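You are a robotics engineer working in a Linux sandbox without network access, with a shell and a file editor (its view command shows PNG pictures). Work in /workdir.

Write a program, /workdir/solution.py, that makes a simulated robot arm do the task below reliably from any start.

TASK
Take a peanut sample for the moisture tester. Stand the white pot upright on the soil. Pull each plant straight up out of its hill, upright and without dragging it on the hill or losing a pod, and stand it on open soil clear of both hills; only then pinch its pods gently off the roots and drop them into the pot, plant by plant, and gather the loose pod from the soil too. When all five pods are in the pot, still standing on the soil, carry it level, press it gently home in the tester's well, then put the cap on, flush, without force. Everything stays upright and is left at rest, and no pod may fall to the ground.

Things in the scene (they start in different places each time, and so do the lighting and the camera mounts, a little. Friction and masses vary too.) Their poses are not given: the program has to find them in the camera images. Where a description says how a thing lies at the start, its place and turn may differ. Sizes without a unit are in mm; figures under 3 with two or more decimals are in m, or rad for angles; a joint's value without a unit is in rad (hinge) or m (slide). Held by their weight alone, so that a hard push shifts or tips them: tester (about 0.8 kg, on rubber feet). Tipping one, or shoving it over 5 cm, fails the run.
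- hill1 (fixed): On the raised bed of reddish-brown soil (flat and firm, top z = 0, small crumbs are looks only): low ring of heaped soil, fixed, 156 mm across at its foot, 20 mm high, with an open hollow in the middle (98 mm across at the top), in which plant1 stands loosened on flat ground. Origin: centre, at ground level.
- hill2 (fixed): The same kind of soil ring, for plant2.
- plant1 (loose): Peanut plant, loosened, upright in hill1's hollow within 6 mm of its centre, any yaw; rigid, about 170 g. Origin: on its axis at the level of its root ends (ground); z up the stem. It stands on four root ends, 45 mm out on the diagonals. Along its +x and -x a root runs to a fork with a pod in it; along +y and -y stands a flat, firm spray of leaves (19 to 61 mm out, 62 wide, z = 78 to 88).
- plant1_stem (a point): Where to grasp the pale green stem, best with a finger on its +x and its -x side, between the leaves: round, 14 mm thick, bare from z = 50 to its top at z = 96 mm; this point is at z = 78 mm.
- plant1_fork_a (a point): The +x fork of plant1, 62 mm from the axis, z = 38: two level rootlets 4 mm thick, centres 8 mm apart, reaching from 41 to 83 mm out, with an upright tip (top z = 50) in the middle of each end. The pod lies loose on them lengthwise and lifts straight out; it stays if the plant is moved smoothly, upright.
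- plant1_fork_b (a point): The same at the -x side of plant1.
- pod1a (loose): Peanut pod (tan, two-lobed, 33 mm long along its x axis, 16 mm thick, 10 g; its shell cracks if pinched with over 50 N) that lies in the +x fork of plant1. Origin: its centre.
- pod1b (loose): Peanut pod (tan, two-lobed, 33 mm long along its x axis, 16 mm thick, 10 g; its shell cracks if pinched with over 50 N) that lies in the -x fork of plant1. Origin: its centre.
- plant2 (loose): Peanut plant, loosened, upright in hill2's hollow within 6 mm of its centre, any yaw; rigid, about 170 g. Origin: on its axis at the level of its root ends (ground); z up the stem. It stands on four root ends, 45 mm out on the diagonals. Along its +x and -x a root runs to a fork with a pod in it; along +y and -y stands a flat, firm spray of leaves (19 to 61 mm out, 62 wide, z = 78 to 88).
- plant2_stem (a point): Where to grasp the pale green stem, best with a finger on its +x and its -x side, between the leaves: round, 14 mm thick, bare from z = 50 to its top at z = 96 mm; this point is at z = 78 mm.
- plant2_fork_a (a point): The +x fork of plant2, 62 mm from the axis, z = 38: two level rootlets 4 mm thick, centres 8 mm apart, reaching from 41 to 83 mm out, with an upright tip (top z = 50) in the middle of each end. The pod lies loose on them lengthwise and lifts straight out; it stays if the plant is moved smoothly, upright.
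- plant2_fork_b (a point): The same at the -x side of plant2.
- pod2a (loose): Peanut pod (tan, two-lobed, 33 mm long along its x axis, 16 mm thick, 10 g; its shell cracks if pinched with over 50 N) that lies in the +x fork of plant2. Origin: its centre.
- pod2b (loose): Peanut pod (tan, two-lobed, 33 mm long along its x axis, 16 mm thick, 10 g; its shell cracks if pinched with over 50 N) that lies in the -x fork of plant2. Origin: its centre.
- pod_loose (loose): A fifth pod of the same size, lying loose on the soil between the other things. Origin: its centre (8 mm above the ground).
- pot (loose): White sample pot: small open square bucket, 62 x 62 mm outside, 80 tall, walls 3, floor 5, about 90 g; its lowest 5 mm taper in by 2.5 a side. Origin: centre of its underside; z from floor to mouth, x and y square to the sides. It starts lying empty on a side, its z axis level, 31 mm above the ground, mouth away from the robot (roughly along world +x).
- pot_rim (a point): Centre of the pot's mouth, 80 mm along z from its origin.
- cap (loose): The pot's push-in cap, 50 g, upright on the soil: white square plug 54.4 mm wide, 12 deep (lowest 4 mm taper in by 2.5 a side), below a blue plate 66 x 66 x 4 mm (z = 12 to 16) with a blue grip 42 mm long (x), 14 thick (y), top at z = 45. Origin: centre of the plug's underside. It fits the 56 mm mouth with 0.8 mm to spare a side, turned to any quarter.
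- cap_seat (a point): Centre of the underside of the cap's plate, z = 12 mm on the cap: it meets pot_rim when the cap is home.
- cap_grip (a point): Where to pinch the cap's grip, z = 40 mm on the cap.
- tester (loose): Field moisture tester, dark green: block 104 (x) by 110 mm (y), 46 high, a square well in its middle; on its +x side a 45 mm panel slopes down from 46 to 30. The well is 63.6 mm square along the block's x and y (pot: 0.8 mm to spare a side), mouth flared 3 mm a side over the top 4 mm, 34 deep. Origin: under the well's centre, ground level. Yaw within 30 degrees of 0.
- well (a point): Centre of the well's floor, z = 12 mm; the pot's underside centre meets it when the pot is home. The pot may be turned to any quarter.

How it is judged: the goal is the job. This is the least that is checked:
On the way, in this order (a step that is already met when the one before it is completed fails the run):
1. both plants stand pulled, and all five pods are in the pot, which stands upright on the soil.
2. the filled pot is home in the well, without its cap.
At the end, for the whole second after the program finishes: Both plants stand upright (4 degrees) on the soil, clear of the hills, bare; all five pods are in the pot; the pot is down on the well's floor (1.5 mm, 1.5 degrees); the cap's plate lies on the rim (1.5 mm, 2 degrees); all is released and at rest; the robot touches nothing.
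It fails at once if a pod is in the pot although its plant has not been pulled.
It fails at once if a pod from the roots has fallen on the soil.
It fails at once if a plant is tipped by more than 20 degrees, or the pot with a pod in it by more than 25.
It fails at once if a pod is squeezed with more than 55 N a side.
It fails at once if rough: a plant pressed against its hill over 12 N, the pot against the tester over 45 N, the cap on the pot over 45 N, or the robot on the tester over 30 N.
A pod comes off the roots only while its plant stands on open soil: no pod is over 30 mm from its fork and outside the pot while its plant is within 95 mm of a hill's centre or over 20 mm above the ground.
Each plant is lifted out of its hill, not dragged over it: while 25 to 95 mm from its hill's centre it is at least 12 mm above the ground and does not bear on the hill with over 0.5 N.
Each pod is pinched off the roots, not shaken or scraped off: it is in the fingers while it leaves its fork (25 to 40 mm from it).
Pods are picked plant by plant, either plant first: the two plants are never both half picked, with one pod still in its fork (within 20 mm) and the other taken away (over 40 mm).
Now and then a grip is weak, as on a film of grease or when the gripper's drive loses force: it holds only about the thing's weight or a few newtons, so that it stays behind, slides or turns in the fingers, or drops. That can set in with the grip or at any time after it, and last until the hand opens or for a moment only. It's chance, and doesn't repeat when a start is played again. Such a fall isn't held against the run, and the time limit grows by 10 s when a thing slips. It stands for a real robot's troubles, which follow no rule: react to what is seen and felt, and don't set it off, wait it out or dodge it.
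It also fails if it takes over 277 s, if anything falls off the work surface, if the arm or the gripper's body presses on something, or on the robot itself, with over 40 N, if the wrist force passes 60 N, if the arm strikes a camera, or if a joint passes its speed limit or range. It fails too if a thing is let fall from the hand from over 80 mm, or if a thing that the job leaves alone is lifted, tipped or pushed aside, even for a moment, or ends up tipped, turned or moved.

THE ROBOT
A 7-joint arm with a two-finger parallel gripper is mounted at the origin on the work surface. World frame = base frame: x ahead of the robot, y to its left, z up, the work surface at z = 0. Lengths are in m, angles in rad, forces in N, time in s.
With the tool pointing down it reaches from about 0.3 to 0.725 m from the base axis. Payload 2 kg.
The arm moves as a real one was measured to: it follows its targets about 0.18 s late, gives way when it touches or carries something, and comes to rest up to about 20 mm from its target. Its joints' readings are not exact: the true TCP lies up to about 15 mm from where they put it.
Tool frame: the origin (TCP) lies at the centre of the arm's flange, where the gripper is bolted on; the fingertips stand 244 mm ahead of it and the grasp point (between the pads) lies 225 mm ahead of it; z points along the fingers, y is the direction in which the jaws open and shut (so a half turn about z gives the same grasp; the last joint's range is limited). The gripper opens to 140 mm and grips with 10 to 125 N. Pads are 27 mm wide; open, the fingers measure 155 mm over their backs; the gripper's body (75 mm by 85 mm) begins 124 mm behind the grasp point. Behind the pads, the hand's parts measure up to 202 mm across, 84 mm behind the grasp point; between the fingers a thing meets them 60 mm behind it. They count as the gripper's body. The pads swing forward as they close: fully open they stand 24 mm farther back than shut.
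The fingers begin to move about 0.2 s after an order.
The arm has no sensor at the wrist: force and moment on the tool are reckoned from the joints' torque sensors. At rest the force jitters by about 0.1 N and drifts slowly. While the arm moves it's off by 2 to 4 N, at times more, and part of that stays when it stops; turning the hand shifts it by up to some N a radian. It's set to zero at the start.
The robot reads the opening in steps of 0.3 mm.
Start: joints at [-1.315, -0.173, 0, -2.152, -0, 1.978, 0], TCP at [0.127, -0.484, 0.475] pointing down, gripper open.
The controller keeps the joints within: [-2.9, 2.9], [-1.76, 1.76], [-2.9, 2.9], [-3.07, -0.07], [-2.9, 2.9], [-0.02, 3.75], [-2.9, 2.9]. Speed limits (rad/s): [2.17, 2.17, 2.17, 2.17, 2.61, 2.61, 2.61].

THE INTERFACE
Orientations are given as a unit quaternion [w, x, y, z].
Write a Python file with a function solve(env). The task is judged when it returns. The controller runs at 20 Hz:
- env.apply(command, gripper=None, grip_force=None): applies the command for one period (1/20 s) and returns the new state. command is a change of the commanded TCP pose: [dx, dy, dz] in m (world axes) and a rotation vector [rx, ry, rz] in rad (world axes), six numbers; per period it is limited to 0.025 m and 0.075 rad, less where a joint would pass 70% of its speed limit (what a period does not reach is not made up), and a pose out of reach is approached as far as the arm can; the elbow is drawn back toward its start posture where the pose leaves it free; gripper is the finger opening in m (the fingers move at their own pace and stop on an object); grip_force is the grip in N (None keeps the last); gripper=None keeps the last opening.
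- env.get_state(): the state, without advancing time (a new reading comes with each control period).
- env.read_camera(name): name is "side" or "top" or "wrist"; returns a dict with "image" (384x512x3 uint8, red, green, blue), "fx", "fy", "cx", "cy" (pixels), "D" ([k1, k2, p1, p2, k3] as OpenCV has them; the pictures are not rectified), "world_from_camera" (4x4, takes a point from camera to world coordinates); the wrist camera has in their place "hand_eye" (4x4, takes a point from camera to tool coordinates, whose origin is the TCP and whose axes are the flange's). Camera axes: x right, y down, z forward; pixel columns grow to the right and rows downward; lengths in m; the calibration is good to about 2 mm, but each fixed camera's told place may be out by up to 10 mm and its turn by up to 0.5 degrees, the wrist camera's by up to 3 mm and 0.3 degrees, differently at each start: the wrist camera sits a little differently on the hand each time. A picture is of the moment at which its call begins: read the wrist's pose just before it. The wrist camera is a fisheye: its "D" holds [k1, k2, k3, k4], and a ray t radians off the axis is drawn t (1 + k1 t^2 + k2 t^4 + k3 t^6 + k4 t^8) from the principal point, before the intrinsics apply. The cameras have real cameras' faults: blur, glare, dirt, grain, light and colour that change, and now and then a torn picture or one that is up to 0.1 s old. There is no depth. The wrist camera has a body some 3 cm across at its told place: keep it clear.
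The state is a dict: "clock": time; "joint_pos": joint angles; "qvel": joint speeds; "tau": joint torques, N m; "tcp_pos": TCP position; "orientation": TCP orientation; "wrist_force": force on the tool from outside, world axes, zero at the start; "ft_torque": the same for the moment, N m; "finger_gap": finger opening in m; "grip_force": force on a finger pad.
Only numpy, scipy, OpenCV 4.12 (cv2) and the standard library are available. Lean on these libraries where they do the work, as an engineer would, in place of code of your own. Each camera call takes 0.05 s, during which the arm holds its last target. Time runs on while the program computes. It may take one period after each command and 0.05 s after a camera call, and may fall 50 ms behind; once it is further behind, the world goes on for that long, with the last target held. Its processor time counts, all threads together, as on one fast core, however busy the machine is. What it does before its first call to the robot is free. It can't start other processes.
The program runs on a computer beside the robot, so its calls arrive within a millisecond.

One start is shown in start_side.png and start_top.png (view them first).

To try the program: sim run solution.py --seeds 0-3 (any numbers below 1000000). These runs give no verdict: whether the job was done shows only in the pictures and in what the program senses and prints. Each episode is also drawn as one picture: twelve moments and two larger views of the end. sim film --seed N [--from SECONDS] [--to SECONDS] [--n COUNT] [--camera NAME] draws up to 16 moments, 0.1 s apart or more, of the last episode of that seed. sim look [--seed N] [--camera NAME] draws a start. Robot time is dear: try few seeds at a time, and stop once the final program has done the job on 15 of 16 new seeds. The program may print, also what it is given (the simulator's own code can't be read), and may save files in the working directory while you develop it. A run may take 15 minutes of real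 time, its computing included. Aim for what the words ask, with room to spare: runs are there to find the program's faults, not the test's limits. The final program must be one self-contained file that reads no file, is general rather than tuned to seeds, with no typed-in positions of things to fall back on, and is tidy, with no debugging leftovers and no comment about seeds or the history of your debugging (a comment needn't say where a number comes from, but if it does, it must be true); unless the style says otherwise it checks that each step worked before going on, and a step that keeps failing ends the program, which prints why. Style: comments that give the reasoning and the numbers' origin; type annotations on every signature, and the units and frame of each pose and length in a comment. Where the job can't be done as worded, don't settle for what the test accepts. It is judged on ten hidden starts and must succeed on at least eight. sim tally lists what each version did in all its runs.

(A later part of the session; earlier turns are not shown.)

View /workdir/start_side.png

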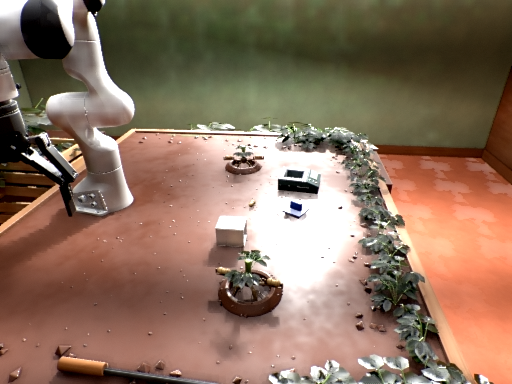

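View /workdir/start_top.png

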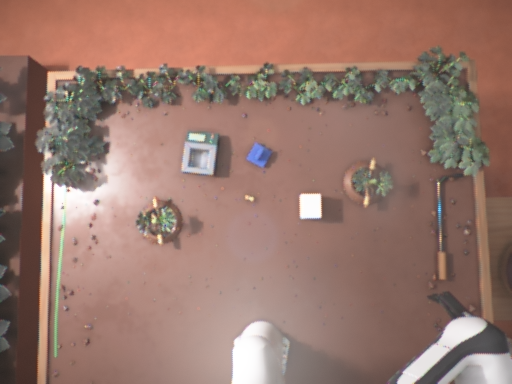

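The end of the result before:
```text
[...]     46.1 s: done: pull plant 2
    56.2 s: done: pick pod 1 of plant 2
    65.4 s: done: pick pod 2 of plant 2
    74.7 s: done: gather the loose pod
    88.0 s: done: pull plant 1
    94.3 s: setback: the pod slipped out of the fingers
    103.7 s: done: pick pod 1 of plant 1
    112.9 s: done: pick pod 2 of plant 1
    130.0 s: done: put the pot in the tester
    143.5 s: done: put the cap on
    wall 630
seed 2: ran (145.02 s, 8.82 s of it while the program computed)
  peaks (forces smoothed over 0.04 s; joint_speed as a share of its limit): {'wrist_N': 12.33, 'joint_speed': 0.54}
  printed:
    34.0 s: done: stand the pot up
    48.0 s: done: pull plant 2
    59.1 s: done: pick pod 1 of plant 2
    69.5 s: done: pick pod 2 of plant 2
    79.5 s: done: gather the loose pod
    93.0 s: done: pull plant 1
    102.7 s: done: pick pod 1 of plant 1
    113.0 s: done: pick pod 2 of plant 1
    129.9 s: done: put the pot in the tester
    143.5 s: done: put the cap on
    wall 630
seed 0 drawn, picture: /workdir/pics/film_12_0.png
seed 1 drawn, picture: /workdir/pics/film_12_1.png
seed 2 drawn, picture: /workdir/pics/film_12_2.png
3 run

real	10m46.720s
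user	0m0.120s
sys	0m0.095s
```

```bash
cd /workdir; grep -v "slide v" data/s0.txt | cut -c1-130; grep "slide v" data/s0.txt | cut -c1-60 | paste - - -; python3 dev/show.py 0 42 120 30
```

View /workdir/m0.png

```text
   0.0 init cpu1.04 cap[625.4  -5.7] tester[437.7 351.8] pot[ 484.9 -145.7] plant 1[609.9 235.5] plant 2[ 549.7 -370.6]
  13.4 mount [-85.    9.5  21.7] cpu2.21
  13.4   locate turned_cap_shape v[2] [615.1 -20.2  17.9] y-21.9 t0.0 q0.68 cpu0.97
  13.4   locate turned_cap_shape v[2] [615.  -20.2  18.3] y-22.1 t0.0 q0.68 cpu0.03
  13.4   locate turned_cap_shape v[3] [619.5 -12.9  14.9] y-22.8 t0.0 q0.57 cpu0.52
  13.4   locate turned_cap_shape v[5] [615.9 -18.8  12.4] y-21.5 t0.0 q0.65 cpu0.60
  13.4   locate tester_shape v[4] [434.9 338.2   2.6] y25.1 t0.0 q0.52 cpu0.63
  13.4   locate tester_shape v[3] [432.6 335.7  -5.6] y25.2 t0.0 q0.41 cpu0.03
  13.4   locate tester_shape v[4] [434.9 338.2   2.8] y25.1 t0.0 q0.52 cpu0.03
  13.4   locate lying_pot_shape v[1] [ 469.8 -162.1   12.7] y5.9 t0.0 q0.68 cpu0.75
  13.4   locate lying_pot_shape v[0] [ 467.3 -169.7   13. ] y5.4 t0.0 q0.17 cpu0.48
  13.4   locate lying_pot_shape v[1] [ 469.7 -162.    13. ] y5.8 t0.0 q0.68 cpu0.03
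  13.4   locate lying_pot_shape v[2] [ 476.5 -160.6   16.1] y5.3 t0.0 q0.54 cpu0.03
  13.4   locate lying_pot_shape v[6] [ 470.4 -159.3    8.2] y5.9 t0.0 q0.66 cpu0.54
  13.4   locate plant_shape v[3] [598.4 226.7   5.1] y-34.6 t0.0 q0.54 cpu0.58
  13.4   locate plant_shape v[2] [590.3 218.6   9.1] y-35.0 t0.0 q0.25 cpu0.03
  13.4   locate plant_shape v[3] [598.2 226.7   5.8] y-34.6 t0.0 q0.54 cpu0.03
  13.4   locate plant_shape v[4] [600.7 229.7   4.8] y-34.1 t0.0 q0.36 cpu0.04
  13.4   locate plant_shape v[0] [ 532.6 -376.7    6.2] y38.4 t0.0 q0.30 cpu0.58
  16.9   locate plant_shape v[7] [ 546.7 -399.4   -1.8] y-87.3 t0.0 q0.28 cpu0.99
  16.9   locate plant_shape v[0, 7] [ 539.3 -370.1    1.3] y40.2 t0.0 q0.31 cpu1.03
  19.3   locate plant_shape v[8] [ 533.1 -373.7    3. ] y41.1 t0.0 q0.39 cpu1.02
  19.3   locate plant_shape v[0, 7, 8] [ 534.  -376.1    4.5] y38.1 t0.0 q0.28 cpu1.56
  19.3   locate plant_shape v[0] [ 530.5 -374.7   10. ] y40.2 t0.0 q0.28 cpu0.02
  19.3 calib n9 [-3.1  6.  -0.4 -1.6  8.3  1.   4.6] cpu0.36
  19.3   locate turned_cap_shape v[2] [614.1 -16.7   0. ] y-22.8 t0.0 q0.54 cpu0.02
  19.3   locate tester_shape v[4] [431.2 338.9   0. ] y24.1 t0.0 q0.50 cpu0.03
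  19.3   locate lying_pot_shape v[1] [ 470.4 -157.8    0. ] y4.4 t0.0 q0.53 cpu0.03
  19.3   locate plant_shape v[3] [595.4 228.2   0. ] y-35.6 t0.0 q0.51 cpu0.04
  19.3   locate plant_shape v[0] [ 526.4 -376.     0. ] y39.1 t0.0 q0.27 cpu0.04
  19.3   locate pod_shape v[-1, -1] [631.4 171.2   8. ] y-15.8 t0.0 q0.34 cpu1.01
  19.3   locate pod_shape v[-1, -1] [457.3   4.8   8. ] y-101.9 t0.0 q0.35 cpu0.58
  19.3   locate pod_shape v[-1] [537.9 228.9   8. ] y-43.7 t0.0 q0.43 cpu0.57
  19.3   locate pod_shape v[-1] [550.1 284.    8. ] y2.0 t0.0 q0.34 cpu0.52
  19.3   locate pod_shape v[-1, -1] [609.8 176.    8. ] y2.1 t0.0 q0.31 cpu0.14
  19.3 plan_standing ('[ 2.  0. 33.] y0.0 t35.5', '[320. 240.   0.] y94.2 t0.0') cpu0.10
  22.3   locate lying_pot_shape v[9] [ 469.9 -159.2    0. ] y4.7 t0.0 q0.48 cpu0.59
  27.1 settle() 1.10s [ 0.5  0.8 -0.2] [ 0.2 -0.   0. ]
  28.0 close gap 61.4 F 40.3 [ 0.7 -0.2  0.5] [-0. -0.  0.]
  28.0 grasp pot held [17.3 -0.  28.8] y0.0 t35.5
  34.7 press 1.8s thing [320.9 241.7  -2.7] y94.1 t0.3
  38.8 settle(0.004,) 1.05s [ 0.5 -2.4  1.9] [-0.1 -0.1  0.3]
  39.0   locate pot_shape v[10] [326.5 243.4   0. ] y89.3 t0.0 q0.27 cpu0.54
  41.8   locate pot_shape v[11, 12] [328.4 243.    0. ] y92.2 t0.0 q0.36 cpu2.16
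  41.8   locate lying_pot_shape v[11, 12] [336.4 244.    0. ] y-173.6 t0.0 q0.24 cpu1.94
  41.8   locate lying_pot_shape v[11, 12] [334.5 243.3   0. ] y6.4 t0.0 q0.23 cpu0.06
  41.8 ## 41.8 s: done: stand the pot up
  41.8 plan_plant [ 440. -200.   38.] y39.1 t0.0 cpu0.01
  46.0   locate plant_shape v[13] [ 532.7 -371.9    0. ] y40.7 t0.0 q0.28 cpu0.56
  47.7   locate plant_shape v[14] [ 536.1 -367.4    0. ] y39.5 t0.0 q0.29 cpu0.56
  47.7   locate plant_shape v[13, 14] [ 532.7 -372.9    0. ] y37.2 t0.0 q0.31 cpu0.15
  49.8   locate plant_shape v[15] [ 527.4 -377.9    0. ] y36.8 t0.0 q0.27 cpu0.51
  49.8   locate plant_shape v[13, 14, 15] [ 531.7 -371.7    0. ] y41.0 t0.0 q0.27 cpu0.11
  52.6 settle() 0.45s [ 0.6 -0.5 -0.2] [-0.   0.1  0.1]
  53.7 close gap 11.4 F 48.7 [ 0.8 -0.3  0.1] [ 0.1 -0.   0. ]
  53.7 grasp plant 2 held [-0.7 -0.  78.1] y-90.0 t0.1
  60.1 press 0.7s thing [ 440.7 -201.1    6. ] y38.9 t0.2
  61.2 ## 61.2 s: done: pull plant 2
  63.3   locate plant_shape v[32] [ 441.2 -203.1    0. ] y40.0 t0.0 q0.31 cpu0.52
  65.4   locate plant_shape v[33] [ 441.9 -209.1    0. ] y34.0 t0.0 q0.25 cpu0.56
  65.4   locate plant_shape v[32, 33] [ 440.8 -203.6    0. ] y39.8 t0.0 q0.26 cpu0.15
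  67.3   locate plant_shape v[34] [ 438.4 -201.7    0. ] y42.9 t0.0 q0.40 cpu0.56
  67.3   locate plant_shape v[32, 33, 34] [ 440.4 -204.     0. ] y39.8 t0.0 q0.28 cpu0.21
  67.3   refine pod_shape [ 481.4 -164.3   47. ] y42.9 t0.0 q0.22
  67.3   refine pod_shape [ 484.3 -161.3   47. ] y42.9 t0.0 q0.14
  67.3   refine pod_shape [ 486.  -160.1   47. ] y42.9 t0.0 q0.14
  67.3   locate pod_shape v[32, 33, 34] [ 482.6 -166.2   47.2] y30.9 t0.0 q0.26 cpu0.18
  70.3   locate pod_shape v[-1, -1] [ 472.9 -372.8    8. ] y74.5 t0.0 q0.26 cpu1.09
  70.3   locate pod_shape v[-1] [ 458.5 -266.9    8. ] y44.7 t0.0 q0.65 cpu0.08
  70.3   locate pod_shape v[-1] [628.4 173.8   8. ] y-29.0 t0.0 q0.38 cpu0.09
  70.3   locate pod_shape v[-1] [ 497.8 -414.7    8. ] y-50.5 t0.0 q0.47 cpu0.11
  70.3   locate pod_shape v[-1] [612.6 174.1   8. ] y0.7 t0.0 q0.39 cpu0.10
  70.3 plan_plant [ 400. -160.   15.] y42.9 t0.0 cpu0.01
  71.9   locate plant_shape v[37] [ 440.6 -203.8    0. ] y40.4 t0.0 q0.34 cpu0.56
  73.3   locate plant_shape v[38] [ 444.8 -198.4    0. ] y42.5 t0.0 q0.26 cpu0.57
  73.3   locate plant_shape v[37, 38] [ 440.7 -204.     0. ] y40.3 t0.0 q0.30 cpu0.17
  75.1   locate plant_shape v[39] [ 436.4 -206.2    0. ] y39.6 t0.0 q0.26 cpu0.57
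  75.1   locate plant_shape v[37, 38, 39] [ 440.6 -204.     0. ] y40.2 t0.0 q0.31 cpu0.22
  78.1 settle() 0.55s [0.4 0.1 0.6] [0. 0. 0.]
  79.2 close gap 11.4 F 48.6 [ 0.5 -0.   0.8] [ 0. -0.  0.]
  79.2 grasp plant 2 held [-0.4 -0.  78.8] y-90.0 t0.0
  82.8 press 0.8s thing [ 401.2 -161.6    4.6] y42.9 t0.3
  85.7   locate pod_shape v[48] [ 460.7 -276.8    8. ] y48.5 t0.0 q0.11 cpu0.54
  87.4   locate pod_shape v[49] [ 446.  -264.9    8. ] y39.7 t0.0 q0.11 cpu0.53
  87.4   locate pod_shape v[48, 49] [ 444.9 -265.5    8. ] y40.4 t0.0 q0.08 cpu0.11
  89.3   locate pod_shape v[50] [ 466.1 -270.4    8. ] y48.5 t0.0 q0.13 cpu0.56
  89.3   locate pod_shape v[48, 49, 50] [ 467.7 -270.2    8. ] y49.0 t0.0 q0.09 cpu0.15
  89.3 ## 89.3 s: setback: the pod is not to be seen where it should be
  93.0   locate pod_shape v[-1] [ 574.7 -332.     8. ] y-31.1 t0.0 q0.28 cpu0.54
  93.0   locate pod_shape v[-1, -1] [ 542.1 -313.3    8. ] y64.3 t0.0 q0.30 cpu0.57
  93.0   locate pod_shape v[-1] [ 551.2 -360.     8. ] y-30.2 t0.0 q0.34 cpu0.06
  93.0   locate pod_shape v[-1, -1] [ 486.1 -339.5    8. ] y-47.5 t0.0 q0.24 cpu0.09
  93.0   locate pod_shape v[-1] [ 497.2 -412.2    8. ] y-45.3 t0.0 q0.35 cpu0.08
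  94.6   locate pod_shape v[-1, -1] [ 580.2 -332.7    8. ] y-64.1 t0.0 q0.24 cpu1.03
  94.6   locate pod_shape v[-1] [ 515.4 -428.9    8. ] y-25.2 t0.0 q0.45 cpu0.09
  94.6   locate pod_shape v[-1, -1] [ 540.7 -313.6    8. ] y82.4 t0.0 q0.30 cpu0.49
  94.6   locate pod_shape v[-1, -1] [ 546.3 -359.7    8. ] y-12.0 t0.0 q0.25 cpu0.11
  94.6   locate pod_shape v[-1, -1] [ 494.  -411.7    8. ] y-56.2 t0.0 q0.31 cpu0.13
  96.8   locate pod_shape v[54] [ 520.4 -427.3    8. ] y-25.4 t0.0 q0.31 cpu0.48
  98.8   locate pod_shape v[55] [ 506.3 -423.8    8. ] y-32.1 t0.0 q0.40 cpu0.53
  98.8   locate pod_shape v[54, 55] [ 512.  -426.6    8. ] y-27.6 t0.0 q0.28 cpu0.12
 100.8   locate pod_shape v[56] [ 518.3 -424.     8. ] y-27.2 t0.0 q0.29 cpu0.51
 100.8   locate pod_shape v[54, 55, 56] [ 513.7 -426.9    8. ] y-27.7 t0.0 q0.22 cpu0.14
 103.8 settle() 0.45s [-0.  -0.4 -0.3] [ 0.2 -0.  -0.1]
 104.8 close gap 32.4 F 12.7 [-0.3 -1.3 -0.1] [ 0.1 -0.  -0.2]
 104.8 ## 104.8 s: setback: the fingers closed to 32 mm on the pod
 109.0   locate pod_shape v[-1, -1] [ 533.  -431.3    8. ] y-1.6 t0.0 q0.39 cpu0.97
 109.0   locate pod_shape v[-1, -1] [ 568.3 -324.2    8. ] y-58.7 t0.0 q0.23 cpu0.14
 109.0   locate pod_shape v[-1, -1] [ 553.5 -428.8    8. ] y14.8 t0.0 q0.30 cpu0.13
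 109.0   locate pod_shape v[-1, -1] [ 595.3 -370.8    8. ] y94.2 t0.0 q0.40 cpu0.14
 109.0   locate pod_shape v[-1, -1] [ 513.2 -426.6    8. ] y-26.5 t0.0 q0.36 cpu0.15
 110.9   locate pod_shape v[-1, -1] [ 529. -431.    8.] y-7.5 t0.0 q0.36 cpu1.01
 110.9   locate pod_shape v[-1, -1] [ 568.3 -324.2    8. ] y-58.7 t0.0 q0.23 cpu0.15
 110.9   locate pod_shape v[-1, -1] [ 514.5 -427.1    8. ] y-20.8 t0.0 q0.35 cpu0.15
 110.9   locate pod_shape v[-1, -1] [ 595.3 -370.8    8. ] y94.2 t0.0 q0.40 cpu0.15
 110.9   locate pod_shape v[-1, -1] [ 548.6 -430.     8. ] y8.8 t0.0 q0.31 cpu0.15
 113.1   locate pod_shape v[-1, -1] [ 568.3 -324.2    8. ] y-58.7 t0.0 q0.23 cpu1.08
 113.1   locate pod_shape v[-1, -1] [ 533.2 -431.3    8. ] y-1.0 t0.0 q0.38 cpu0.17
 113.1   locate pod_shape v[-1, -1] [ 513.1 -426.7    8. ] y-25.9 t0.0 q0.36 cpu0.16
 113.1   locate pod_shape v[-1, -1] [ 595.3 -370.8    8. ] y94.2 t0.0 q0.40 cpu0.16
 113.1   locate pod_shape v[-1, -1] [ 565.8 -424.     8. ] y29.3 t0.0 q0.30 cpu0.15
 115.4   locate pod_shape v[-1, -1] [ 568.3 -324.2    8. ] y-58.7 t0.0 q0.23 cpu1.06
 115.4   locate pod_shape v[-1, -1] [ 533.2 -431.3    8. ] y-1.0 t0.0 q0.38 cpu0.15
 115.4   locate pod_shape v[-1, -1] [ 513.1 -426.7    8. ] y-25.9 t0.0 q0.36 cpu0.13
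 115.4   locate pod_shape v[-1, -1] [ 595.3 -370.8    8. ] y94.2 t0.0 q0.40 cpu0.13
 115.4   locate pod_shape v[-1, -1] [ 565.8 -424.     8. ] y29.3 t0.0 q0.30 cpu0.13
 115.4 ## 115.4 s: setback: the pod is nowhere on the soil
 120.5 settle(0.004,) 1.10s [-0.1 -0.  -1.6] [ 0.1  0.1 -0.1]
 122.0   locate pod_shape v[-1, -1] [ 530.8 -431.5    8. ] y-2.5 t0.0 q0.40 cpu1.04
 122.0   locate pod_shape v[-1, -1] [ 570.  -325.1    8. ] y-58.3 t0.0 q0.27 cpu0.16
 122.0   locate pod_shape v[-1, -1] [ 594.4 -370.8    8. ] y-88.6 t0.0 q0.35 cpu0.16
 122.0   locate pod_shape v[-1, -1] [ 565.7 -424.5    8. ] y29.2 t0.0 q0.31 cpu0.15
 122.0   locate pod_shape v[-1, -1] [ 517.5 -428.9    8. ] y-18.5 t0.0 q0.36 cpu0.13
 124.0   locate pod_shape v[-1, -1] [ 530.6 -431.5    8. ] y-2.6 t0.0 q0.39 cpu1.06
 124.0   locate pod_shape v[-1, -1] [ 570.  -325.1    8. ] y-58.3 t0.0 q0.27 cpu0.13
 124.0   locate pod_shape v[-1, -1] [ 567.2 -322.     8. ] y103.7 t0.0 q0.27 cpu0.62
 124.0   locate pod_shape v[-1, -1] [ 594.4 -370.8    8. ] y-88.6 t0.0 q0.35 cpu0.15
 124.0   locate pod_shape v[-1, -1] [ 543.8 -431.2    8. ] y6.2 t0.0 q0.33 cpu0.17
 126.3   locate pod_shape v[-1, -1] [ 569.2 -325.1    8. ] y-54.8 t0.0 q0.25 cpu1.00
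 126.3   locate pod_shape v[-1, -1] [ 530.1 -431.5    8. ] y-2.8 t0.0 q0.39 cpu0.16
 126.3   locate pod_shape v[-1, -1] [ 594.4 -370.8    8. ] y-88.6 t0.0 q0.35 cpu0.15
 126.3   locate pod_shape v[-1, -1] [ 560.4 -320.     8. ] y-66.1 t0.0 q0.28 cpu0.58
 126.3   locate pod_shape v[-1, -1] [ 566.1 -424.4    8. ] y29.5 t0.0 q0.30 cpu0.14
 128.6   locate pod_shape v[-1, -1] [ 569.2 -325.1    8. ] y-54.8 t0.0 q0.25 cpu1.03
 128.6   locate pod_shape v[-1, -1] [ 530.1 -431.5    8. ] y-2.8 t0.0 q0.39 cpu0.15
 128.6   locate pod_shape v[-1] [582.7 288.6   8. ] y28.4 t0.0 q0.46 cpu0.57
 128.6   locate pod_shape v[-1, -1] [ 594.4 -370.8    8. ] y-88.6 t0.0 q0.35 cpu0.13
 128.6   locate pod_shape v[-1, -1] [ 560.4 -320.     8. ] y-66.1 t0.0 q0.28 cpu0.59
 128.6 ## Stopped: there is no open soil for plant 1
  54.0     slide v16 0.33 best 1 0.33 gap 11.4 F 49	  54.3     slide v17 0.29 best 1 0.29 gap 11.4 F 49	  54.6     slide v18 0.32 best 1 0.32 gap 11.4 F 49
  55.0     slide v19 0.33 best 1 0.33 gap 11.4 F 49	  55.3     slide v20 0.32 best 1 0.32 gap 11.4 F 49	  55.6     slide v21 0.31 best 1 0.31 gap 11.4 F 49
  55.9     slide v22 0.30 best 1 0.30 gap 11.4 F 49	  56.2     slide v23 0.28 best 1 0.28 gap 11.4 F 49	  56.5     slide v24 0.27 best 1 0.27 gap 11.4 F 49
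  56.8     slide v25 0.26 best 2 0.26 gap 11.4 F 49	  57.1     slide v26 0.27 best 1 0.27 gap 11.4 F 49	  57.4     slide v27 0.25 best 0 0.25 gap 13.1 F 12
  57.7     slide v28 0.24 best 2 0.27 gap 10.9 F 51	  58.0     slide v29 0.24 best 2 0.26 gap 10.9 F 51	  58.3     slide v30 0.24 best 2 0.26 gap 10.9 F 51
  58.7     slide v31 0.24 best 2 0.26 gap 10.9 F 51	  79.5     slide v40 0.31 best 1 0.31 gap 11.4 F 49	  79.8     slide v41 0.28 best 1 0.28 gap 11.4 F 49
  80.1     slide v42 0.28 best 1 0.28 gap 11.4 F 49	  80.4     slide v43 0.29 best 1 0.29 gap 11.4 F 49	  80.7     slide v44 0.28 best 1 0.28 gap 11.4 F 49
  81.0     slide v45 0.28 best 1 0.28 gap 13.1 F 11	  81.3     slide v46 0.29 best 2 0.31 gap 10.9 F 51	  81.7     slide v47 0.28 best 2 0.31 gap 10.9 F 51
```

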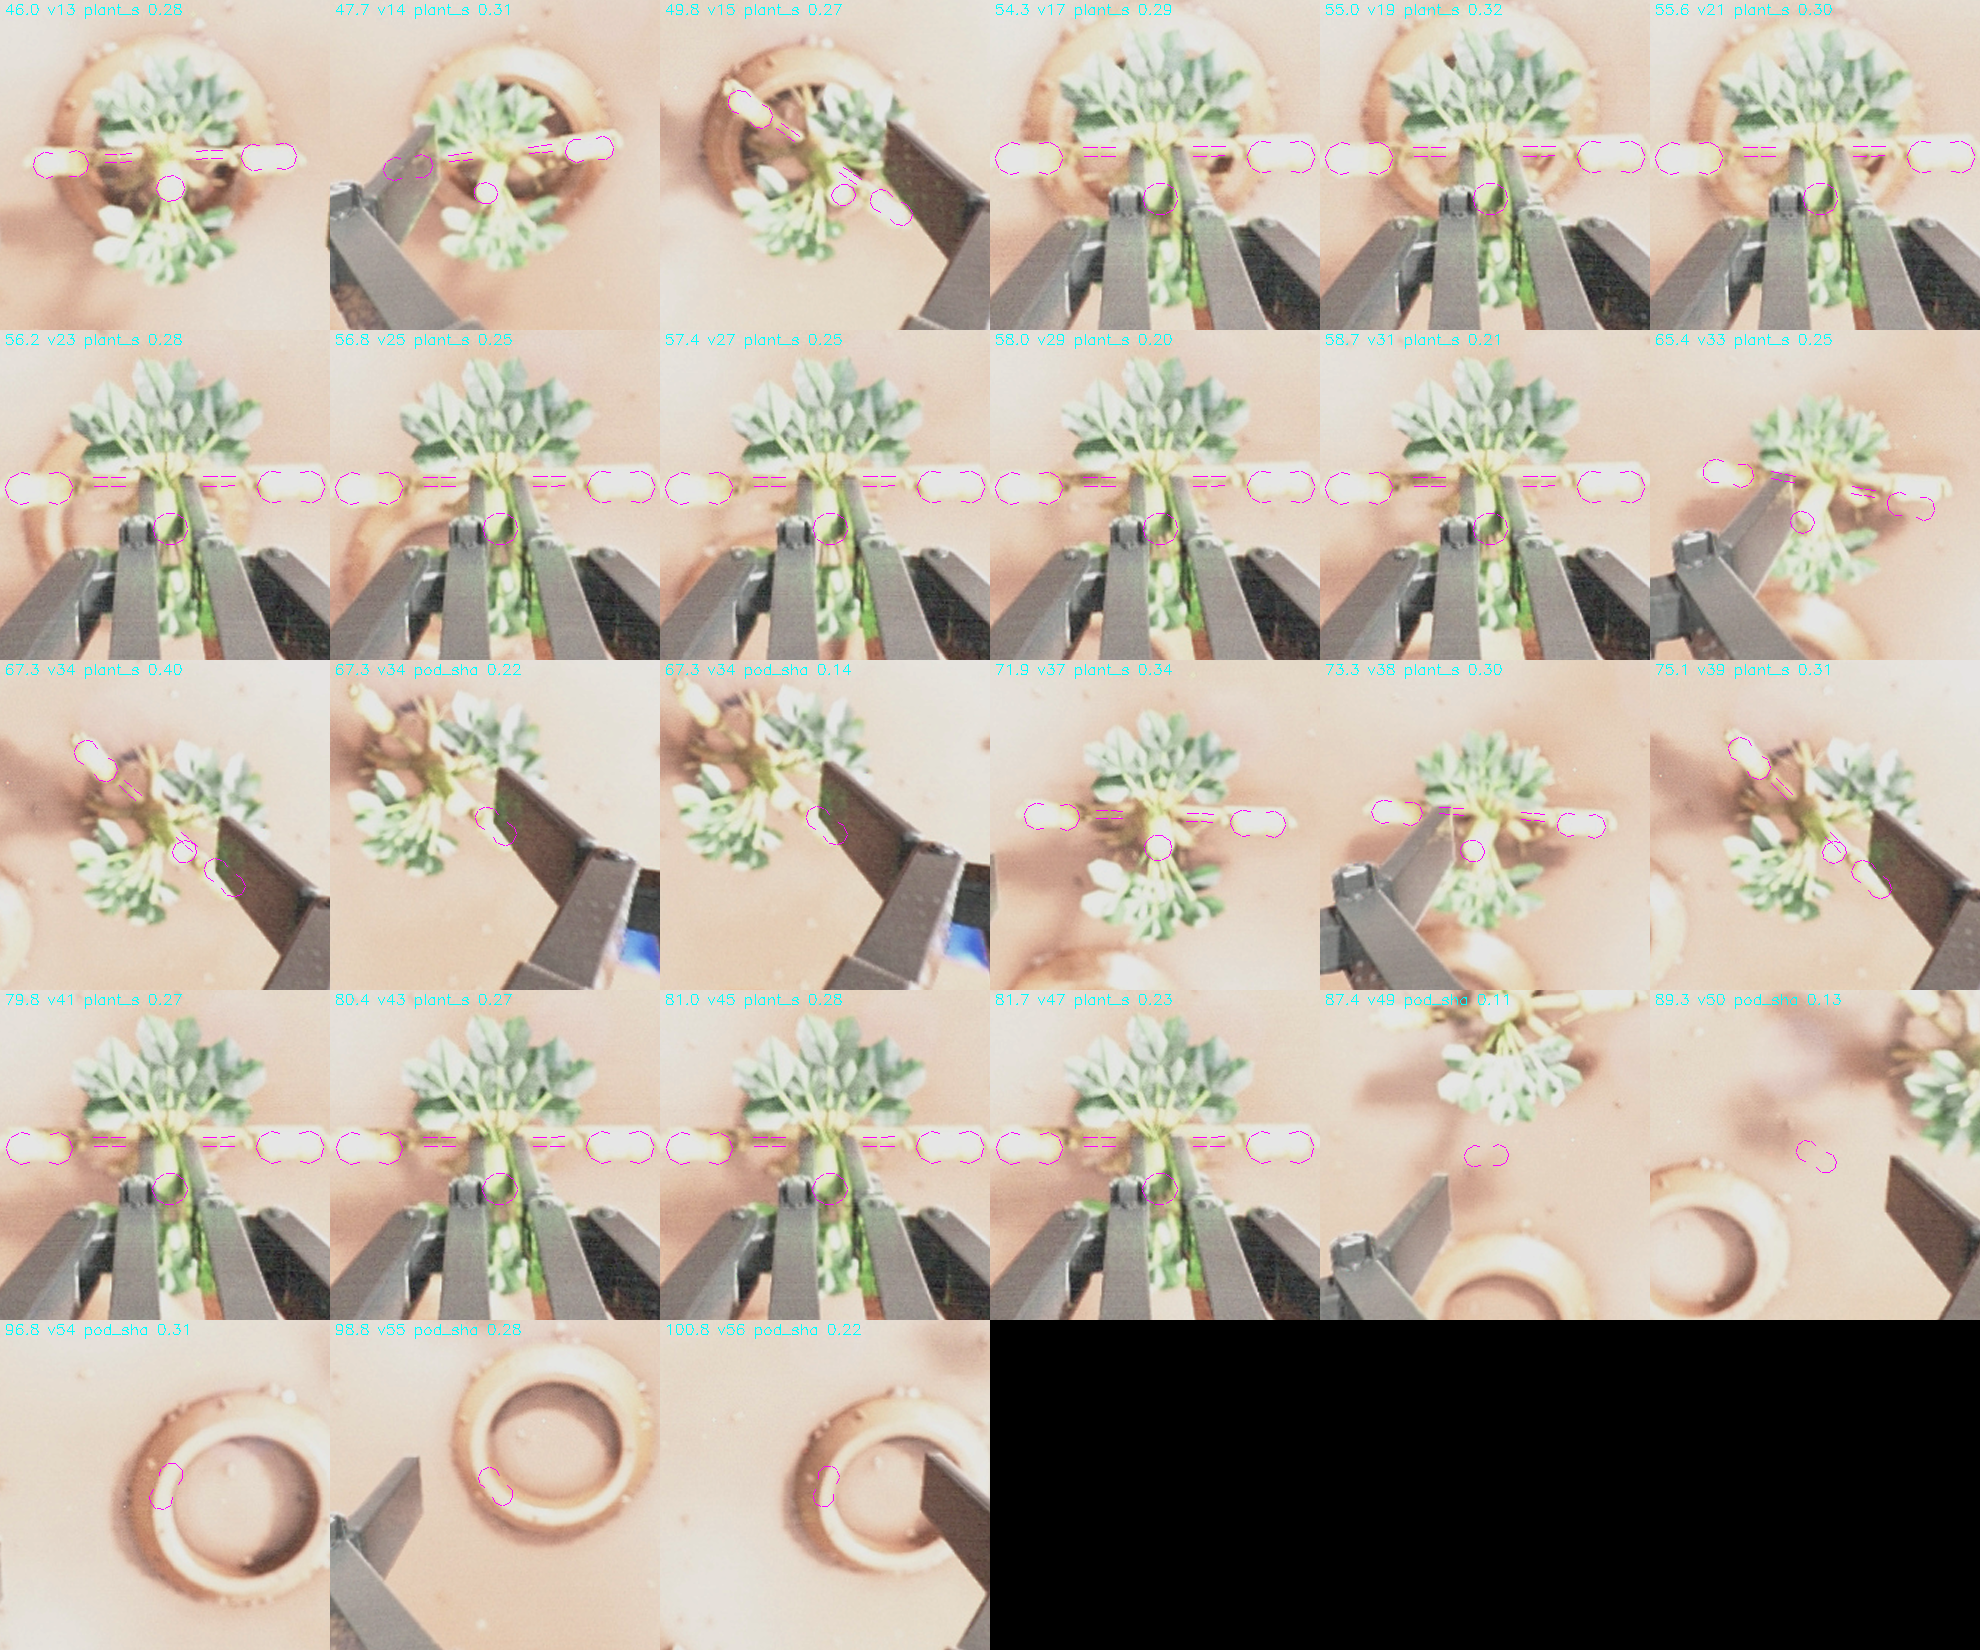

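```bash
cd /workdir; grep -v "slide v" data/s2.txt | cut -c1-120 | awk '$1>14.5 || /calib|mount/'; grep -E "calib|press|mount|##|close" data/s1.txt | cut -c1-100; cat data/s[12].txt | grep "slide v" | awk '{printf "%s/%s/%s ",$4,$6,$7}'; python3 - <<'E'
import pickle,sys; sys.path.insert(0,'dev')
from kin import *
sh=pickle.load(open('data/e1_0.pkl','rb'))['shots']; im=sh[7][2]['image'].astype(float); i2=sh[11][2]['image'].astype(float)
print(); print(im[190:230,230:270].mean((0,1)),im[190:230,230:270].std((0,1)),im[100:120,150:170].mean((0,1)),im[100:120,150:170].std((0,1)))
print([np.percentile(s[2]['image'],[50,90,99.5]) for s in sh[::5]])
import cv2
print([int(np.percentile(cv2.imread(f'looks/wrist_{s}.png'),99.9)) for s in range(40)])
plot([('row',list(im[200:210,180:330].mean(0).T)),('row',list(i2[150,100:512].T)),('hist',[np.log1p(np.bincount(sh[11][2]['image'][...,c].ravel(),minlength=256)) for c in range(3)])],'m0.png',1200,250)
E
```

View /workdir/m0.png

```text
  13.6 mount [-86.5   9.5  20.1] cpu2.42
  13.6 calib n14 [-7.7  2.2  9.   1.4 15.8 -2.4 -4.2] cpu0.50
  17.9   locate lying_pot_shape v[7] [ 473.1 -126.8    0. ] y18.6 t0.0 q0.82 cpu0.55
  23.1 settle() 1.60s [ 0.5  0.6 -0.1] [ 0.1 -0.   0. ]
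  23.9 close gap 61.4 F 40.3 [0.7 0.6 0. ] [ 0.1 -0.   0. ]
  23.9 grasp pot held [16.9 -0.  28.5] y0.1 t35.4
  30.1 press 1.4s thing [480.7 120.6  -0.1] y71.4 t0.3
  34.0   locate pot_shape v[8] [482.1 118.3   0. ] y70.1 t0.0 q0.52 cpu0.53
  34.0 ## 34.0 s: done: stand the pot up
  34.0 plan_plant [ 460. -220.   38.] y-19.0 t0.0 cpu0.01
  36.6   locate plant_shape v[9] [ 521.5 -400.9    0. ] y-19.2 t0.0 q0.66 cpu0.48
  39.4 settle() 1.35s [ 0.2 -0.3 -0.6] [0.2 0.2 0. ]
  40.4 close gap 11.7 F 48.6 [ 0.3 -0.2 -0.5] [ 0.4 -0.  -0.1]
  40.4 grasp plant 2 held [-0.5 -0.  77.5] y89.9 t0.4
  46.9 press 1.0s thing [ 460.  -220.9   -0.1] y-19.1 t0.1
  48.0 ## 48.0 s: done: pull plant 2
  50.1   locate plant_shape v[25] [ 460.1 -220.3    0. ] y-18.7 t0.0 q0.59 cpu0.55
  50.1   refine pod_shape [ 519.1 -240.3   47. ] y-18.7 t0.0 q0.63
  50.1   refine pod_shape [ 519.2 -240.4   47. ] y-18.7 t0.0 q0.63
  50.1   refine pod_shape [ 520.3 -240.9   47. ] y-18.7 t0.0 q0.60
  53.4 settle() 1.60s [ 0.  -0.7  0.6] [-0.1 -0.1 -0. ]
  54.3 close gap 14.2 F 14.5 [ 0.  -0.7  0.6] [-0.1 -0.1 -0. ]
  54.3 grasp pod held [-0.2 -0.  11.6] y-0.0 t0.2
  57.1   locate pot_shape v[26] [481. 118.   0.] y70.9 t0.0 q0.56 cpu0.46
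  59.1 ## 59.1 s: done: pick pod 1 of plant 2
  60.8   locate plant_shape v[27] [ 459.4 -221.4    0. ] y-20.4 t0.0 q0.49 cpu0.60
  60.8   refine pod_shape [ 401.4 -200.7   47. ] y-20.4 t0.0 q0.61
  60.8   refine pod_shape [ 401.4 -200.6   47. ] y-20.4 t0.0 q0.61
  60.8   refine pod_shape [ 401.5 -200.7   47. ] y-20.4 t0.0 q0.61
  63.9 settle() 1.45s [-0.5  0.5  0.2] [-0.1 -0.   0. ]
  64.8 close gap 14.2 F 14.5 [-0.6  0.1  0.3] [-0.1  0.   0. ]
  64.8 grasp pod held [ 0.6 -0.  11.3] y0.0 t0.1
  67.4   locate pot_shape v[28] [481.  117.9   0. ] y70.8 t0.0 q0.55 cpu0.50
  69.5 ## 69.5 s: done: pick pod 2 of plant 2
  71.6   locate pod_shape v[29] [462.8  13.1   8. ] y-117.9 t0.0 q0.65 cpu0.55
  74.1 settle() 0.50s [ 0.  -0.  -0.1] [-0.   0.1  0.1]
  75.0 close gap 14.2 F 14.9 [-0.   0.2 -0.1] [0.  0.1 0.1]
  75.0 grasp loose pod held [-0.2 -0.  13.4] y-179.9 t0.1
  77.4   locate pot_shape v[30] [481.3 117.7   0. ] y71.0 t0.0 q0.40 cpu0.55
  79.5 ## 79.5 s: done: gather the loose pod
  79.5 plan_plant [220. 300.  38.] y-13.6 t0.0 cpu0.01
  81.3   locate plant_shape v[31] [407.  346.2   0. ] y-13.6 t0.0 q0.50 cpu0.57
  84.4 settle() 1.60s [ 0.3  0.4 -0.6] [-0.1  0.1  0. ]
  85.4 close gap 11.7 F 48.6 [ 0.4  0.3 -0.6] [-0.2 -0.   0.1]
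  85.4 grasp plant 1 held [-0.1 -0.  77.4] y90.1 t0.2
  91.8 press 1.0s thing [221.6 301.5   0.1] y-13.8 t0.4
  93.0 ## 93.0 s: done: pull plant 1
  95.0   locate plant_shape v[47] [221.6 301.8   0. ] y-13.7 t0.0 q0.51 cpu0.57
  95.0   refine pod_shape [281.8 287.   47. ] y-13.7 t0.0 q0.46
  95.0   refine pod_shape [281.9 286.9  47. ] y-13.7 t0.0 q0.46
  95.0   refine pod_shape [282.3 286.7  47. ] y-13.8 t0.0 q0.46
  97.2 settle() 0.60s [ 0.1 -0.1  0.7] [ 0.1 -0.  -0.1]
  98.1 close gap 14.2 F 14.5 [ 0.2 -0.1  0.8] [ 0.2  0.1 -0.2]
  98.1 grasp pod held [-0.2 -0.  11.8] y-0.2 t0.2
 100.6   locate pot_shape v[48] [481.4 117.6   0. ] y70.9 t0.0 q0.62 cpu0.44
 102.7 ## 102.7 s: done: pick pod 1 of plant 1
 104.5   locate plant_shape v[49] [221.3 301.9   0. ] y-13.6 t0.0 q0.47 cpu0.52
 104.5   refine pod_shape [161.6 316.3  47. ] y-13.6 t0.0 q0.47
 104.5   refine pod_shape [161.5 316.3  47. ] y-13.6 t0.0 q0.47
 104.5   refine pod_shape [161.9 316.1  47. ] y-13.6 t0.0 q0.48
 107.2 settle() 0.50s [ 0.4 -0.7  0.4] [ 0.   0.1 -0.4]
 108.1 close gap 14.2 F 14.5 [ 0.5 -0.5  0.7] [ 0.1  0.1 -0.3]
 108.1 grasp pod held [-0.6 -0.  11.7] y-0.3 t0.2
 111.0   locate pot_shape v[50] [481.3 117.5   0. ] y70.8 t0.0 q0.65 cpu0.51
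 113.0 ## 113.0 s: done: pick pod 2 of plant 1
 114.7   locate tester_shape v[51] [599.9 220.2   0. ] y8.6 t0.0 q0.60 cpu0.57
 116.5   locate pot_shape v[52] [481.3 117.6   0. ] y70.4 t0.0 q0.60 cpu0.56
 118.5 settle() 0.55s [ 0.2  0.2 -0.7] [-0.2  0.  -0.1]
 119.5 close gap 60.8 F 42.4 [ 0.4  0.6 -0.3] [-0.1 -0.  -0. ]
 119.5 grasp pot held [-0.2 -0.  61.7] y-90.0 t0.1
 123.7   refine pot_shape [-0.7 -0.8 61.7] y-90.1 t0.1 q0.52
 125.7 settle() 1.60s [-0.2  0.1 -1.1] [-0.1  0.1 -0. ]
 128.0 press 2.2s thing [600.6 220.6  12.6] y98.6 t0.2
 129.9   locate pot_shape v[66] [601.7 219.9  12. ] y98.0 t0.0 q0.52 cpu0.52
 129.9   locate pot_shape v[66] [598.1 219.6  21. ] y98.3 t0.0 q0.42 cpu0.04
 129.9   locate pot_shape v[66] [602.8 218.8  30. ] y96.0 t0.0 q0.29 cpu0.03
 129.9   locate pot_shape v[66] [602.5 221.5  42. ] y101.5 t0.0 q0.24 cpu0.04
 129.9 ## 129.9 s: done: put the pot in the tester
 131.6   locate turned_cap_shape v[67] [624.    7.6   0. ] y1.7 t0.0 q0.66 cpu0.56
 134.0 settle() 0.60s [ 0.3  0.5 -0.4] [ 0.  -0.   0.1]
 135.0 close gap 12.3 F 40.1 [ 0.4  1.2 -0.3] [ 0.3 -0.   0. ]
 135.0 grasp cap held [-0.5 -0.  39.7] y0.0 t0.3
 139.4   refine turned_cap_shape [-0.  -0.  39.8] y0.0 t0.3 q0.59
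 140.4 settle() 0.45s [ 0.  -0.4 -0.6] [-0.1  0.1  0.1]
 141.7 press 1.3s thing [602.2 219.9  80.3] y8.0 t0.3
 143.5   locate turned_cap_shape v[82] [602.  219.7  80. ] y8.2 t0.0 q0.67 cpu0.48
 143.5   locate turned_cap_shape v[82] [600.2 218.8  89. ] y9.5 t0.0 q0.42 cpu0.04
 143.5   locate turned_cap_shape v[82] [598.4 221.   98. ] y8.3 t0.0 q0.34 cpu0.03
 143.5   locate turned_cap_shape v[82] [596.7 217.1 110. ] y8.1 t0.0 q0.26 cpu0.04
 143.5 ## 143.5 s: done: put the cap on
  13.5 mount [-85.    6.7  21.4] cpu2.26
  13.5 calib n12 [ 0.9  5.2  7.5  6.9 15.6 -6.8  0.4] cpu0.52
  23.2 close gap 61.4 F 40.9 [0.7 0.4 0.1] [ 0.1 -0.   0.1]
  29.4 press 1.2s thing [500.8 120.9   2. ] y70.8 t0.4
  33.2 ## 33.2 s: done: stand the pot up
  38.8 close gap 11.7 F 49.0 [-0.1  0.3 -0.5] [ 0.6 -0.  -0. ]
  45.0 press 0.9s thing [ 500.1 -200.6   -0.6] y-33.7 t0.1
  46.1 ## 46.1 s: done: pull plant 2
  51.2 close gap 14.2 F 14.5 [ 0.  -0.5  0.2] [-0.1  0.1  0.1]
  56.2 ## 56.2 s: done: pick pod 1 of plant 2
  60.7 close gap 14.2 F 14.5 [-0.  -0.2  0.7] [-0.1 -0.  -0.1]
  65.4 ## 65.4 s: done: pick pod 2 of plant 2
  70.0 close gap 14.2 F 15.0 [0.2 0.4 0.4] [-0.1 -0.   0.1]
  74.7 ## 74.7 s: done: gather the loose pod
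  80.6 close gap 11.7 F 48.7 [ 0.3  0.  -0.8] [-0.3 -0.2  0.3]
  86.9 press 0.9s thing [360.8 201.3   0.4] y-50.9 t0.3
  88.0 ## 88.0 s: done: pull plant 1
  93.8 close gap 15.9 F 0.3 [ 0.1 -0.3  0.7] [ 0.1  0.  -0. ]
  94.3 ## 94.3 s: setback: the pod slipped out of the fingers
  99.5 close gap 14.2 F 14.5 [-0.2 -0.1  0.3] [-0.  0.  0.]
 103.7 ## 103.7 s: done: pick pod 1 of plant 1
 108.1 close gap 14.2 F 14.5 [ 0.1 -0.2  0.5] [ 0.2  0.2 -0.2]
 112.9 ## 112.9 s: done: pick pod 2 of plant 1
 119.5 close gap 60.8 F 42.5 [ 0.5  0.7 -0. ] [-0.1 -0.   0.1]
 128.0 press 2.2s thing [642.9 210.4  12.5] y63.0 t0.1
 130.0 ## 130.0 s: done: put the pot in the tester
 135.0 close gap 12.3 F 39.5 [0.6 0.4 0.2] [-0.1 -0.1  0. ]
 141.7 press 1.3s thing [644.5 209.8  80.7] y-26.8 t0.2
 143.5 ## 143.5 s: done: put the cap on
0.53/0/0.53 0.53/0/0.53 0.53/0/0.53 0.52/0/0.52 0.52/0/0.52 0.51/0/0.51 0.49/0/0.49 0.47/0/0.47 0.47/0/0.47 0.48/0/0.48 0.48/0/0.48 0.47/0/0.47 0.48/0/0.48 0.49/0/0.49 0.48/0/0.48 0.53/0/0.53 0.50/0/0.50 0.49/0/0.49 0.50/0/0.50 0.50/0/0.50 0.48/0/0.48 0.48/0/0.48 0.48/0/0.48 0.49/0/0.49 0.50/0/0.50 0.50/0/0.50 0.49/0/0.49 0.50/0/0.50 0.52/0/0.52 0.35/1/0.35 0.34/1/0.34 0.32/1/0.32 0.26/0/0.26 0.26/0/0.26 0.27/1/0.27 0.28/1/0.28 0.31/1/0.31 0.33/1/0.33 0.31/1/0.31 0.30/0/0.30 0.31/0/0.31 0.32/1/0.32 0.33/0/0.33 0.33/0/0.33 0.33/0/0.33 0.33/0/0.33 0.33/0/0.33 0.33/0/0.33 0.33/1/0.33 0.33/1/0.33 0.32/0/0.32 0.32/1/0.32 0.32/1/0.32 0.31/1/0.31 0.30/2/0.31 0.59/0/0.59 0.59/0/0.59 0.58/0/0.58 0.59/0/0.59 0.59/0/0.59 0.57/0/0.57 0.58/0/0.58 0.58/0/0.58 0.58/0/0.58 0.57/0/0.57 0.57/0/0.57 0.58/0/0.58 0.58/0/0.58 0.58/0/0.58 0.58/0/0.58 0.45/0/0.45 0.46/0/0.46 0.46/0/0.46 0.46/0/0.46 0.46/0/0.46 0.44/0/0.44 0.43/0/0.43 0.43/0/0.43 0.43/0/0.43 0.46/0/0.46 0.48/0/0.48 0.45/0/0.45 0.44/0/0.44 0.45/0/0.45 0.44/0/0.44 0.44/1/0.44 0.44/1/0.44 0.44/1/0.44 0.44/1/0.44 0.45/1/0.45 0.45/1/0.45 0.44/1/0.44 0.45/1/0.45 0.44/1/0.44 0.41/0/0.41 0.32/0/0.32 0.36/1/0.36 0.34/1/0.34 0.34/1/0.34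 0.34/1/0.34 0.34/1/0.34 0.35/1/0.35 0.35/1/0.35 0.35/1/0.35 0.35/1/0.35 0.34/1/0.34 0.34/1/0.34 0.34/1/0.34 0.33/1/0.33 0.32/1/0.32 
[176.936875 176.93625  176.926875] [2.52421081 2.549203   2.52592117] [173.4    154.415  140.7975] [1.50166574 2.18695565 2.96588836]
[array([166., 177., 177.]), array([149., 177., 177.]), array([161., 177., 177.]), array([158., 177., 177.]), array([155., 177., 177.]), array([150., 177., 177.]), array([138., 177., 177.]), array([156., 177., 177.])]
[177, 176, 177, 177, 177, 176, 177, 177, 177, 176, 177, 177, 175, 177, 177, 177, 177, 176, 161, 142, 158, 175, 177, 177, 177, 177, 177, 177, 177, 177, 177, 142, 161, 177, 177, 177, 177, 177, 176, 177]
```

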